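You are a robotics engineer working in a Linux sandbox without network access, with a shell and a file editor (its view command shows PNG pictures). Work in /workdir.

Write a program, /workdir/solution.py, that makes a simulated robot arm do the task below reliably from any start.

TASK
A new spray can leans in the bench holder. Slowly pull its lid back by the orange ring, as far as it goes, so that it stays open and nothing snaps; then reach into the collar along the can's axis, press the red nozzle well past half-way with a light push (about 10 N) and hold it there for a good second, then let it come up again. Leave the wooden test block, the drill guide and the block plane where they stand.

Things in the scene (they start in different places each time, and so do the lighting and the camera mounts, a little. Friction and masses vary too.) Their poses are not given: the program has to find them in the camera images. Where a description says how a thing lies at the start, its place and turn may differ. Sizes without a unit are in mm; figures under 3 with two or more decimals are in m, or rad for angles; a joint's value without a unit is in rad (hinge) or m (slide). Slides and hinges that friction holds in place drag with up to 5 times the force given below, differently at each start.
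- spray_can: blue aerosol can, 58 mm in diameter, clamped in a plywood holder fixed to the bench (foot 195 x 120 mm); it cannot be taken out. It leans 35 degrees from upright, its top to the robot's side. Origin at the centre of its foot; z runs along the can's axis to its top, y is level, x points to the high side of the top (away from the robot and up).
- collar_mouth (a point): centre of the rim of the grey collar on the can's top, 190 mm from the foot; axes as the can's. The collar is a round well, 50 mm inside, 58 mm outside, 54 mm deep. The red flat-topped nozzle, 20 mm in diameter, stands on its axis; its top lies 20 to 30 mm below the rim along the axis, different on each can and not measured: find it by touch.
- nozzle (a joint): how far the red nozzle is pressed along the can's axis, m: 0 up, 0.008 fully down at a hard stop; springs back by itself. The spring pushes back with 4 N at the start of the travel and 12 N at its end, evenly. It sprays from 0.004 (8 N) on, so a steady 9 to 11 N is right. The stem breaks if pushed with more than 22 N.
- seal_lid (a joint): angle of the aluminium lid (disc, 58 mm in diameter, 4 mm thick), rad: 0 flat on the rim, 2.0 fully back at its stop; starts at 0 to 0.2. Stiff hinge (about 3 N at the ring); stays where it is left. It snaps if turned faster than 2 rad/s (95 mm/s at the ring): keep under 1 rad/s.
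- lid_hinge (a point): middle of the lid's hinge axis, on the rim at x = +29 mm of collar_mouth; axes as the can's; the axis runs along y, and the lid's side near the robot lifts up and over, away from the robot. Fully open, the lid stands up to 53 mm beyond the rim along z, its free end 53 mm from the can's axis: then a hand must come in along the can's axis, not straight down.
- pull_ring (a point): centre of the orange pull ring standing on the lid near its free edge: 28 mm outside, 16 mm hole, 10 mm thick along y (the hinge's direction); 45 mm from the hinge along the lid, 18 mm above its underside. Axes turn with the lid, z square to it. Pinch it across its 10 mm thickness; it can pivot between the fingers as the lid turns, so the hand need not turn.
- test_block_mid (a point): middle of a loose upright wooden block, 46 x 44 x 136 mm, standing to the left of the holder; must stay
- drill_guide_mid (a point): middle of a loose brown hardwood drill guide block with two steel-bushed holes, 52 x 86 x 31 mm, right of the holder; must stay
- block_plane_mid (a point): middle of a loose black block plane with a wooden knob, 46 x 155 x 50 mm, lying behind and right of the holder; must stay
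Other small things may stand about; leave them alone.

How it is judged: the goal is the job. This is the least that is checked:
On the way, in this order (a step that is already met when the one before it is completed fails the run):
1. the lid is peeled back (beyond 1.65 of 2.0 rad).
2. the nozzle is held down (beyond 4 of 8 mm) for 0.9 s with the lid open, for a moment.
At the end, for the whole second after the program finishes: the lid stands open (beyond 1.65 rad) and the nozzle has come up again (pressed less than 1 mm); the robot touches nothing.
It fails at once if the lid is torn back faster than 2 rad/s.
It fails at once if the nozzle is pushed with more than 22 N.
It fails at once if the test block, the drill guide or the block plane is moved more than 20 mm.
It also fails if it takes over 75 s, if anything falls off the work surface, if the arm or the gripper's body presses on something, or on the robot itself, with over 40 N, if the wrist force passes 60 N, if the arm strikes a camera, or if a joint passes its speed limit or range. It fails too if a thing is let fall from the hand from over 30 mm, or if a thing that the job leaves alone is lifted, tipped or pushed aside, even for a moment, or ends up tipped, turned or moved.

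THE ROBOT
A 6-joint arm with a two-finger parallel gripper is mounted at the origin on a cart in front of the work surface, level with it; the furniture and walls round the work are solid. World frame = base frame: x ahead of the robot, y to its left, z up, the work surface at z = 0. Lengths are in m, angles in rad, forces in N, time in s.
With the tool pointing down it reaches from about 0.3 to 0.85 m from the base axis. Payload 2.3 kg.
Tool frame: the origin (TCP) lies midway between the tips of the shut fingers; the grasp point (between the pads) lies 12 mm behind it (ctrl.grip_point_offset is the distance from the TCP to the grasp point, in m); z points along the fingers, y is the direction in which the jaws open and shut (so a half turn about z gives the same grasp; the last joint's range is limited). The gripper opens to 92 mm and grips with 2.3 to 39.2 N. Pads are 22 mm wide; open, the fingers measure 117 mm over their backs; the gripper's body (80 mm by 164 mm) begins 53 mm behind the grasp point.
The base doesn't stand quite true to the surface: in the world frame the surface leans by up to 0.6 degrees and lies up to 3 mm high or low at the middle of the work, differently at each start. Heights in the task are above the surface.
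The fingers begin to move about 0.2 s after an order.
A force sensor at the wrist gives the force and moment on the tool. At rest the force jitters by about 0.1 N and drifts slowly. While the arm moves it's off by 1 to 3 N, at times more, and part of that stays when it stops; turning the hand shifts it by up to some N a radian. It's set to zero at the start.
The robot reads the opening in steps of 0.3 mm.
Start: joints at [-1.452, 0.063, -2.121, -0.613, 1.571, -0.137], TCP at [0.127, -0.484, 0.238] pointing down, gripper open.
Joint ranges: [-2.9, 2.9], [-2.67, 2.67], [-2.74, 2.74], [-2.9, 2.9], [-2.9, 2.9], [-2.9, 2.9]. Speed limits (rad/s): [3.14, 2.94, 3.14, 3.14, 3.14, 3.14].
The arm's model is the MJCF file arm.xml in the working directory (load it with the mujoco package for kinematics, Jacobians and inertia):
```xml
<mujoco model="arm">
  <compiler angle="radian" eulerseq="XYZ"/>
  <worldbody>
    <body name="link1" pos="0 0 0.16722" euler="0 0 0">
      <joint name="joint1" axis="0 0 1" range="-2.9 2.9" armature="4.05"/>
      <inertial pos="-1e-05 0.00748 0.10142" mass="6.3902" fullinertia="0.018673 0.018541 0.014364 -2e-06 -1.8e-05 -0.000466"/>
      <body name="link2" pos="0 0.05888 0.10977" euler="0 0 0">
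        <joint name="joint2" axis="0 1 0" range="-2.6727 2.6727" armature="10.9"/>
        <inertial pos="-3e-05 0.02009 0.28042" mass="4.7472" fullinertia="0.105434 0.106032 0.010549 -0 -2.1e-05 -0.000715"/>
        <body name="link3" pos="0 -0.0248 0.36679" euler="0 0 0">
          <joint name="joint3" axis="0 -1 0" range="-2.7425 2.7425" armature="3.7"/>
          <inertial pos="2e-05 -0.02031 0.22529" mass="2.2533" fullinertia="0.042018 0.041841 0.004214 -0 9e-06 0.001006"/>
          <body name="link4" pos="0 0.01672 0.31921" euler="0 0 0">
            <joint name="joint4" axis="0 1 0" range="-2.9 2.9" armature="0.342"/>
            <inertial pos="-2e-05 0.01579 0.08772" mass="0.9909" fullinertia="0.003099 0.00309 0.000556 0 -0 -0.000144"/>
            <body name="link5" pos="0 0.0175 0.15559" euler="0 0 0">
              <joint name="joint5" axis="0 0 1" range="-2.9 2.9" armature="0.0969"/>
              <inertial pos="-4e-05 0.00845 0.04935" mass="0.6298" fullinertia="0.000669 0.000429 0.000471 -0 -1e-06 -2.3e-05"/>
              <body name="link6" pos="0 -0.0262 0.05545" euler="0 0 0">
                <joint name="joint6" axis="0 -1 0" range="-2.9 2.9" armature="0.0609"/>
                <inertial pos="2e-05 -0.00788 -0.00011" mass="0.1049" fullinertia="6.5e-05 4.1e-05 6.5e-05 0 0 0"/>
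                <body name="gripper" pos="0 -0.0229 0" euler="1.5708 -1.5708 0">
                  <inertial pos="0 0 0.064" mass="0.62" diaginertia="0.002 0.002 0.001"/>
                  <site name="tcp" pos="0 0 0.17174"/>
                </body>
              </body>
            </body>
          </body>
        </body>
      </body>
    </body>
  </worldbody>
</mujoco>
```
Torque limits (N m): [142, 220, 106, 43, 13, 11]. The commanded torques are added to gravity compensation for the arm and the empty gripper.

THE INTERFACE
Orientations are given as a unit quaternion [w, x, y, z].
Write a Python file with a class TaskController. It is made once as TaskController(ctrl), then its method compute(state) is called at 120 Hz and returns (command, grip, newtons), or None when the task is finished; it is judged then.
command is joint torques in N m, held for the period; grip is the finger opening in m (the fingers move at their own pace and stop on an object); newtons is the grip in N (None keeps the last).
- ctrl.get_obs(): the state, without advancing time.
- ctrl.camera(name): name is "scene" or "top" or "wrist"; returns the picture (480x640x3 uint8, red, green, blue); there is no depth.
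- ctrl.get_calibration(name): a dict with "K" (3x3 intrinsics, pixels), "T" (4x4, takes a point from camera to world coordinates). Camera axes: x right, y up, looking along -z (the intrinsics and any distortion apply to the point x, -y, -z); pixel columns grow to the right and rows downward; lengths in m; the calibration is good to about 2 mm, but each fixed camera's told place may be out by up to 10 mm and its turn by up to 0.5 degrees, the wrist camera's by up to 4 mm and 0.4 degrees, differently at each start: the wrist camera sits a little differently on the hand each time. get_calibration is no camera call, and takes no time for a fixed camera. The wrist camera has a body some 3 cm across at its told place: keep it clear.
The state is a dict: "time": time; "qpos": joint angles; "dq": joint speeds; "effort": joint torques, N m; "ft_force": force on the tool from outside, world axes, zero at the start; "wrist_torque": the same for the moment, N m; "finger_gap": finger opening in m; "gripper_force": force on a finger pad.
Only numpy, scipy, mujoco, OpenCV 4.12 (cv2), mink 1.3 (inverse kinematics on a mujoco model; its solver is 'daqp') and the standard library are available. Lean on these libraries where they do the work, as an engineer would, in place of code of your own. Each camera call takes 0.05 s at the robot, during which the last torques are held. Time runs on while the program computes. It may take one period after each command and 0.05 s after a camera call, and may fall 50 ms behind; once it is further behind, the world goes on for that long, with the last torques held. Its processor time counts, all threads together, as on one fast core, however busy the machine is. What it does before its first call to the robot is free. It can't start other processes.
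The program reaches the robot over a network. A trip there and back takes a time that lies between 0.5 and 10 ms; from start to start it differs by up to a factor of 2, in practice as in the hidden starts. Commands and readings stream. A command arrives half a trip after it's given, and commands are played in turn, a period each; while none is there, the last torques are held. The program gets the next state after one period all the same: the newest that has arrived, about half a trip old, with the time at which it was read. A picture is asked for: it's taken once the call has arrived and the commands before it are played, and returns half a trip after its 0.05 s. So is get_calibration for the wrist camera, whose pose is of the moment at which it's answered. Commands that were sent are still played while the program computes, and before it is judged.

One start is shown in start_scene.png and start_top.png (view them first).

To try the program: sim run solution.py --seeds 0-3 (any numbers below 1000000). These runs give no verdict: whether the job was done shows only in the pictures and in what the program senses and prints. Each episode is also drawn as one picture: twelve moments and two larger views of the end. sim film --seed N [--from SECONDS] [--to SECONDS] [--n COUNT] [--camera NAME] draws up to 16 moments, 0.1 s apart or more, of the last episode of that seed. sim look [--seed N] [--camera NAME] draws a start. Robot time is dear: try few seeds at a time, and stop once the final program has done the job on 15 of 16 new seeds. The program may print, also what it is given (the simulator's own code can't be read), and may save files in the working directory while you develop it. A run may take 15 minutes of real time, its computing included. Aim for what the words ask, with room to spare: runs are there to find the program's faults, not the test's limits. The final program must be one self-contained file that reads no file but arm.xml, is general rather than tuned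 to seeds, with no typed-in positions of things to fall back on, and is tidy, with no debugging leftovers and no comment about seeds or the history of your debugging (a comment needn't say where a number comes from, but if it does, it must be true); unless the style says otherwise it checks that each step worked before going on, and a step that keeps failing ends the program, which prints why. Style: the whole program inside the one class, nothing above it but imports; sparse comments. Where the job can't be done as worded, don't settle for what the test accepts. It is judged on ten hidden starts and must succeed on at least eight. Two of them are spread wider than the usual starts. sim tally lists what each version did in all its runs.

```bash
cd /workdir; ls -la; sim --help; nproc
```

View /workdir/start_scene.png

View /workdir/start_top.png

```text
total 984
drwxr-xr-x  3 agent agent   4096 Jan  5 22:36 .
drwxr-xr-x 23 root  root    4096 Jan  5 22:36 ..
-rw-r--r--  1 agent agent   2093 Jan  1  1970 arm.xml
drwxr-xr-x  2 agent agent   4096 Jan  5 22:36 pics
-rw-r--r--  1 agent agent 479535 Jan  1  1970 start_scene.png
-rw-r--r--  1 agent agent 505121 Jan  1  1970 start_top.png
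usage: sim [-h] {run,look,film,tally} ...

positional arguments:
  {run,look,film,tally}

options:
  -h, --help            show this help message and exit
4
```

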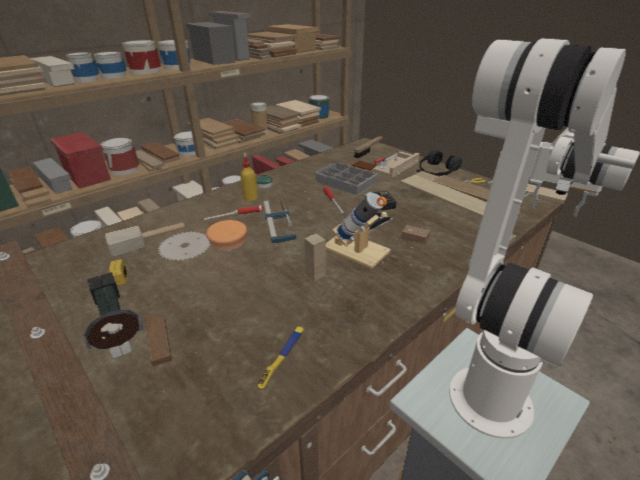

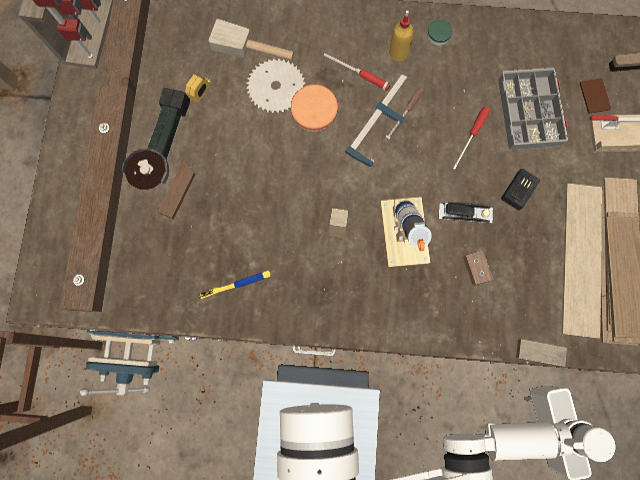

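```bash
cd /workdir; for c in run look film tally; do sim $c --help; done; for s in 1 2 3; do sim look --seed $s --camera top; done; sim look --seed 1 --camera wrist; ls pics
```

```text
usage: sim run [-h] [--seeds SEEDS] [--film] program

positional arguments:
  program

options:
  -h, --help     show this help message and exit
  --seeds SEEDS
  --film
usage: sim look [-h] [--seed SEED] [--camera CAMERA]

options:
  -h, --help       show this help message and exit
  --seed SEED
  --camera CAMERA
usage: sim film [-h] [--seed SEED] [--from START] [--to STOP] [--n N]
                [--camera CAMERA]

options:
  -h, --help       show this help message and exit
  --seed SEED
  --from START
  --to STOP
  --n N
  --camera CAMERA
usage: sim tally [-h] [program]

positional arguments:
  program

options:
  -h, --help  show this help message and exit
picture: /workdir/pics/look_1.png
picture: /workdir/pics/look_2.png
picture: /workdir/pics/look_3.png
picture: /workdir/pics/look_4.png
look_1.png
look_2.png
look_3.png
look_4.png
```

View /workdir/pics/look_1.png

View /workdir/pics/look_2.png

View /workdir/pics/look_3.png

View /workdir/pics/look_4.png

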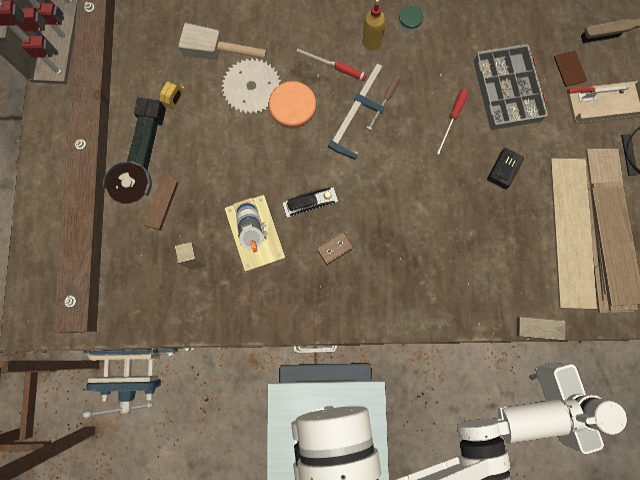

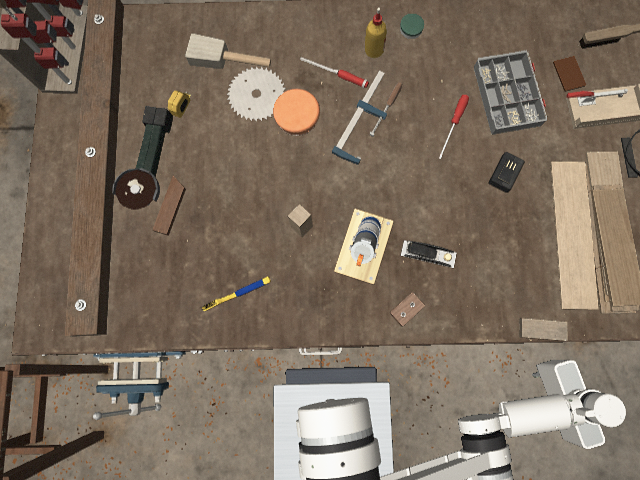

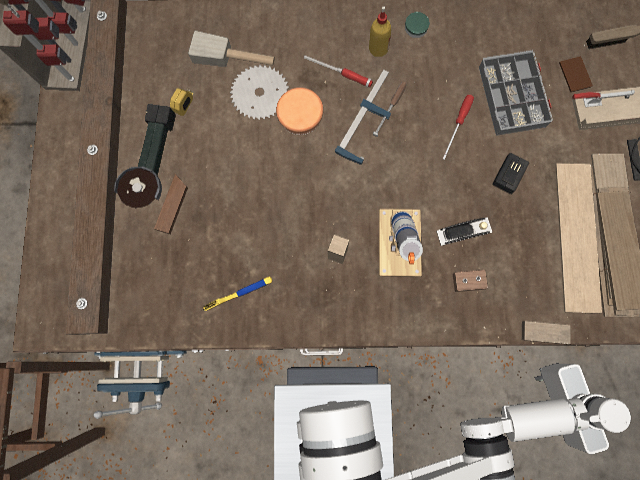

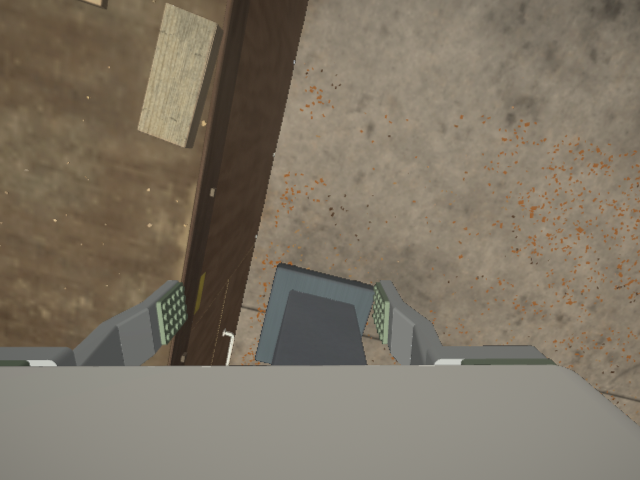

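```bash
cd /workdir; mkdir -p d; cat > probe0.py <<'E'
import numpy as np, pickle, time
class TaskController:
    def __init__(s,c):
        s.c=c
        o=c.get_obs(); print(o, c.grip_point_offset, [a for a in dir(c) if not a.startswith('_')])
        d={'o':o}
        for n in ['scene','top','wrist']:
            d[n]=(c.camera(n),c.get_calibration(n)); print(n,d[n][1])
        pickle.dump(d,open('d/p0_%d.pkl'%(int(abs(d['top'][1]['T'][0][3])*1e6)),'wb'))
    def compute(s,st):
        return None
E
sim run probe0.py --seeds 0-2; ls d; cat arm.xml | head -5
```

```text
seed 0: ran (1.46 s)
  peaks (forces smoothed over 0.04 s; joint_speed as a share of its limit): {'wrist_N': 0.02, 'joint_speed': 0.0}
  printed:
    {'time': 0.0, 'qpos': array([-1.45199952,  0.06391482, -2.12154011, -0.61255531,  1.57080131,
           -0.1370028 ]), 'dq': array([ 1.10000781e-03, -6.36013209e-04, -2.22137104e-03, -9.18672290e-04,
           -1.83051801e-03, -7.18984194e-05]), 'effort': array([-2.50503776e-02, -1.54352776e+01,  1.37442170e+01, -3.71946407e+00,
           -5.64496556e-03,  6.18280094e-03]), 'ft_force': array([0., 0., 0.]), 'wrist_torque': array([-7.86272751e-05, -1.10631088e-03,  6.69218957e-04]), 'gripper_force': 0.0, 'finger_gap': 0.09179} 0.0115 ['IKError', 'camera', 'get_calibration', 'get_obs', 'grip_point_offset']
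    scene {'K': array([[392.87134102,   0.        , 319.89836989],
           [  0.        , 392.87134102, 239.5522212 ],
           [  0.        ,   0.        ,   1.        ]]), 'T': array([[-0.6996441 ,  0.4024266 , -0.59038204, -0.13168   ],
           [-0.71398837, -0.42479078,  0.5565729 ,  0.58170111],
           [-0.0268091 ,  0.81092886,  0.58453028,  0.78216323],
           [ 0.        ,  0.        ,  0.        ,  1.        ]])}
    top {'K': array([[514.36635011,   0.        , 326.4569617 ],
           [  0.        , 514.36635011, 240.23477109],
           [  0.        ,   0.        ,   1.        ]]), 'T': array([[-0.00709082,  0.97741449, -0.21121228,  0.26336419],
           [-0.9999634 , -0.00794183, -0.0031812 ,  0.0111048 ],
           [-0.00478676,  0.21118199,  0.97743504,  1.44396981],
           [ 0.        ,  0.        ,  0.        ,  1.        ]])}
    wrist {'K': array([[330.68413447,   0.        , 317.28036441],
           [  0.        , 330.68413447, 239.72091557],
           [  0.        ,   0.        ,   1.        ]]), 'T': array([[-9.67662404e-01,  2.43813769e-01,  6.46863060e-02,
             1.28584511e-01],
           [-2.52248664e-01, -9.35009490e-01, -2.49254618e-01,
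            -5.54003903e-01],
           [-2.89397832e-04, -2.57511357e-01,  9.66275229e-01,
             3.89602710e-01],
           [ 0.00000000e+00,  0.00000000e+00,  0.00000000e+00,
             1.00000000e+00]])}
seed 1: ran (1.46 s)
  peaks (forces smoothed over 0.04 s; joint_speed as a share of its limit): {'wrist_N': 0.02, 'joint_speed': 0.0}
  printed:
    {'time': 0.0, 'qpos': array([-1.45200465,  0.06391952, -2.1215394 , -0.61255567,  1.57079909,
           -0.13699928]), 'dq': array([-0.00041289,  0.00043051, -0.00189857, -0.00010292,  0.0023786 ,
            0.00183615]), 'effort': array([ 1.45508141e-01, -1.55663627e+01,  1.37116710e+01, -3.71436943e+00,
            1.73403327e-02,  1.45242347e-02]), 'ft_force': array([0., 0., 0.]), 'wrist_torque': array([0.01282277, 0.00854802, 0.00483176]), 'gripper_force': 0.0, 'finger_gap': 0.09179} 0.0115 ['IKError', 'camera', 'get_calibration', 'get_obs', 'grip_point_offset']
    scene {'K': array([[392.87134102,   0.        , 319.89836989],
           [  0.        , 392.87134102, 239.5522212 ],
           [  0.        ,   0.        ,   1.        ]]), 'T': array([[-6.65589691e-01,  4.35411537e-01, -6.06141201e-01,
            -1.07477309e-01],
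           [-7.46317705e-01, -3.88852456e-01,  5.40188532e-01,
             6.06023912e-01],
           [-4.95175647e-04,  8.11917829e-01,  5.83771525e-01,
             7.79797331e-01],
           [ 0.00000000e+00,  0.00000000e+00,  0.00000000e+00,
             1.00000000e+00]])}
    top {'K': array([[514.36635011,   0.        , 326.4569617 ],
           [  0.        , 514.36635011, 240.23477109],
           [  0.        ,   0.        ,   1.        ]]), 'T': array([[-1.88281154e-02,  9.83555410e-01, -1.79622543e-01,
             2.69820837e-01],
           [-9.99821928e-01, -1.82934476e-02,  4.63273253e-03,
             1.07463843e-02],
           [ 1.27063356e-03,  1.79677783e-01,  9.83724697e-01,
             1.43556974e+00],
           [ 0.00000000e+00,  0.00000000e+00,  0.00000000e+00,
             1.00000000e+00]])}
    wrist {'K': array([[330.68413447,   0.        , 317.28036441],
           [  0.        , 330.68413447, 239.72091557],
           [  0.        ,   0.        ,   1.        ]]), 'T': array([[-9.67664025e-01,  2.43807043e-01,  6.46874066e-02,
             1.28579532e-01],
           [-2.52242447e-01, -9.35010625e-01, -2.49256654e-01,
            -5.54005934e-01],
           [-2.87115362e-04, -2.57513607e-01,  9.66274630e-01,
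             3.89603157e-01],
           [ 0.00000000e+00,  0.00000000e+00,  0.00000000e+00,
             1.00000000e+00]])}
seed 2: ran (1.46 s)
  peaks (forces smoothed over 0.04 s; joint_speed as a share of its limit): {'wrist_N': 0.02, 'joint_speed': 0.0}
  printed:
    {'time': 0.0, 'qpos': array([-1.451995  ,  0.06391515, -2.12154158, -0.61255476,  1.57080077,
           -0.13699835]), 'dq': array([-0.00068568, -0.00093542,  0.00136085,  0.00077897,  0.00131934,
           -0.0016809 ]), 'effort': array([-6.44475442e-02, -1.54444165e+01,  1.37521555e+01, -3.72095567e+00,
           -5.64560527e-03, -1.12234722e-02]), 'ft_force': array([0., 0., 0.]), 'wrist_torque': array([-0.00019684,  0.00186287,  0.00140478]), 'gripper_force': 0.0, 'finger_gap': 0.09179} 0.0115 ['IKError', 'camera', 'get_calibration', 'get_obs', 'grip_point_offset']
    scene {'K': array([[392.87134102,   0.        , 319.89836989],
           [  0.        , 392.87134102, 239.5522212 ],
           [  0.        ,   0.        ,   1.        ]]), 'T': array([[-0.67435061,  0.42931962, -0.60077943, -0.13913949],
           [-0.73837274, -0.40036874,  0.54268828,  0.58354387],
           [-0.00754658,  0.80956132,  0.58698681,  0.78304425],
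           [ 0.        ,  0.        ,  0.        ,  1.        ]])}
    top {'K': array([[514.36635011,   0.        , 326.4569617 ],
           [  0.        , 514.36635011, 240.23477109],
           [  0.        ,   0.        ,   1.        ]]), 'T': array([[-0.02514051,  0.97738351, -0.20997485,  0.2451419 ],
           [-0.99955642, -0.02793117, -0.01033511, -0.00965007],
           [-0.01596621,  0.20962188,  0.97765216,  1.46571758],
           [ 0.        ,  0.        ,  0.        ,  1.        ]])}
    wrist {'K': array([[330.68413447,   0.        , 317.28036441],
           [  0.        , 330.68413447, 239.72091557],
           [  0.        ,   0.        ,   1.        ]]), 'T': array([[-9.67662033e-01,  2.43815313e-01,  6.46860413e-02,
             1.28582923e-01],
           [-2.52250087e-01, -9.35009036e-01, -2.49254881e-01,
            -5.54003007e-01],
           [-2.90123599e-04, -2.57511544e-01,  9.66275178e-01,
             3.89605414e-01],
           [ 0.00000000e+00,  0.00000000e+00,  0.00000000e+00,
             1.00000000e+00]])}
3 run
p0_245141.pkl
p0_263364.pkl
p0_269820.pkl
<mujoco model="arm">
  <compiler angle="radian" eulerseq="XYZ"/>
  <worldbody>
    <body name="link1" pos="0 0 0.16722" euler="0 0 0">
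      <joint name="joint1" axis="0 0 1" range="-2.9 2.9" armature="4.05"/>
```

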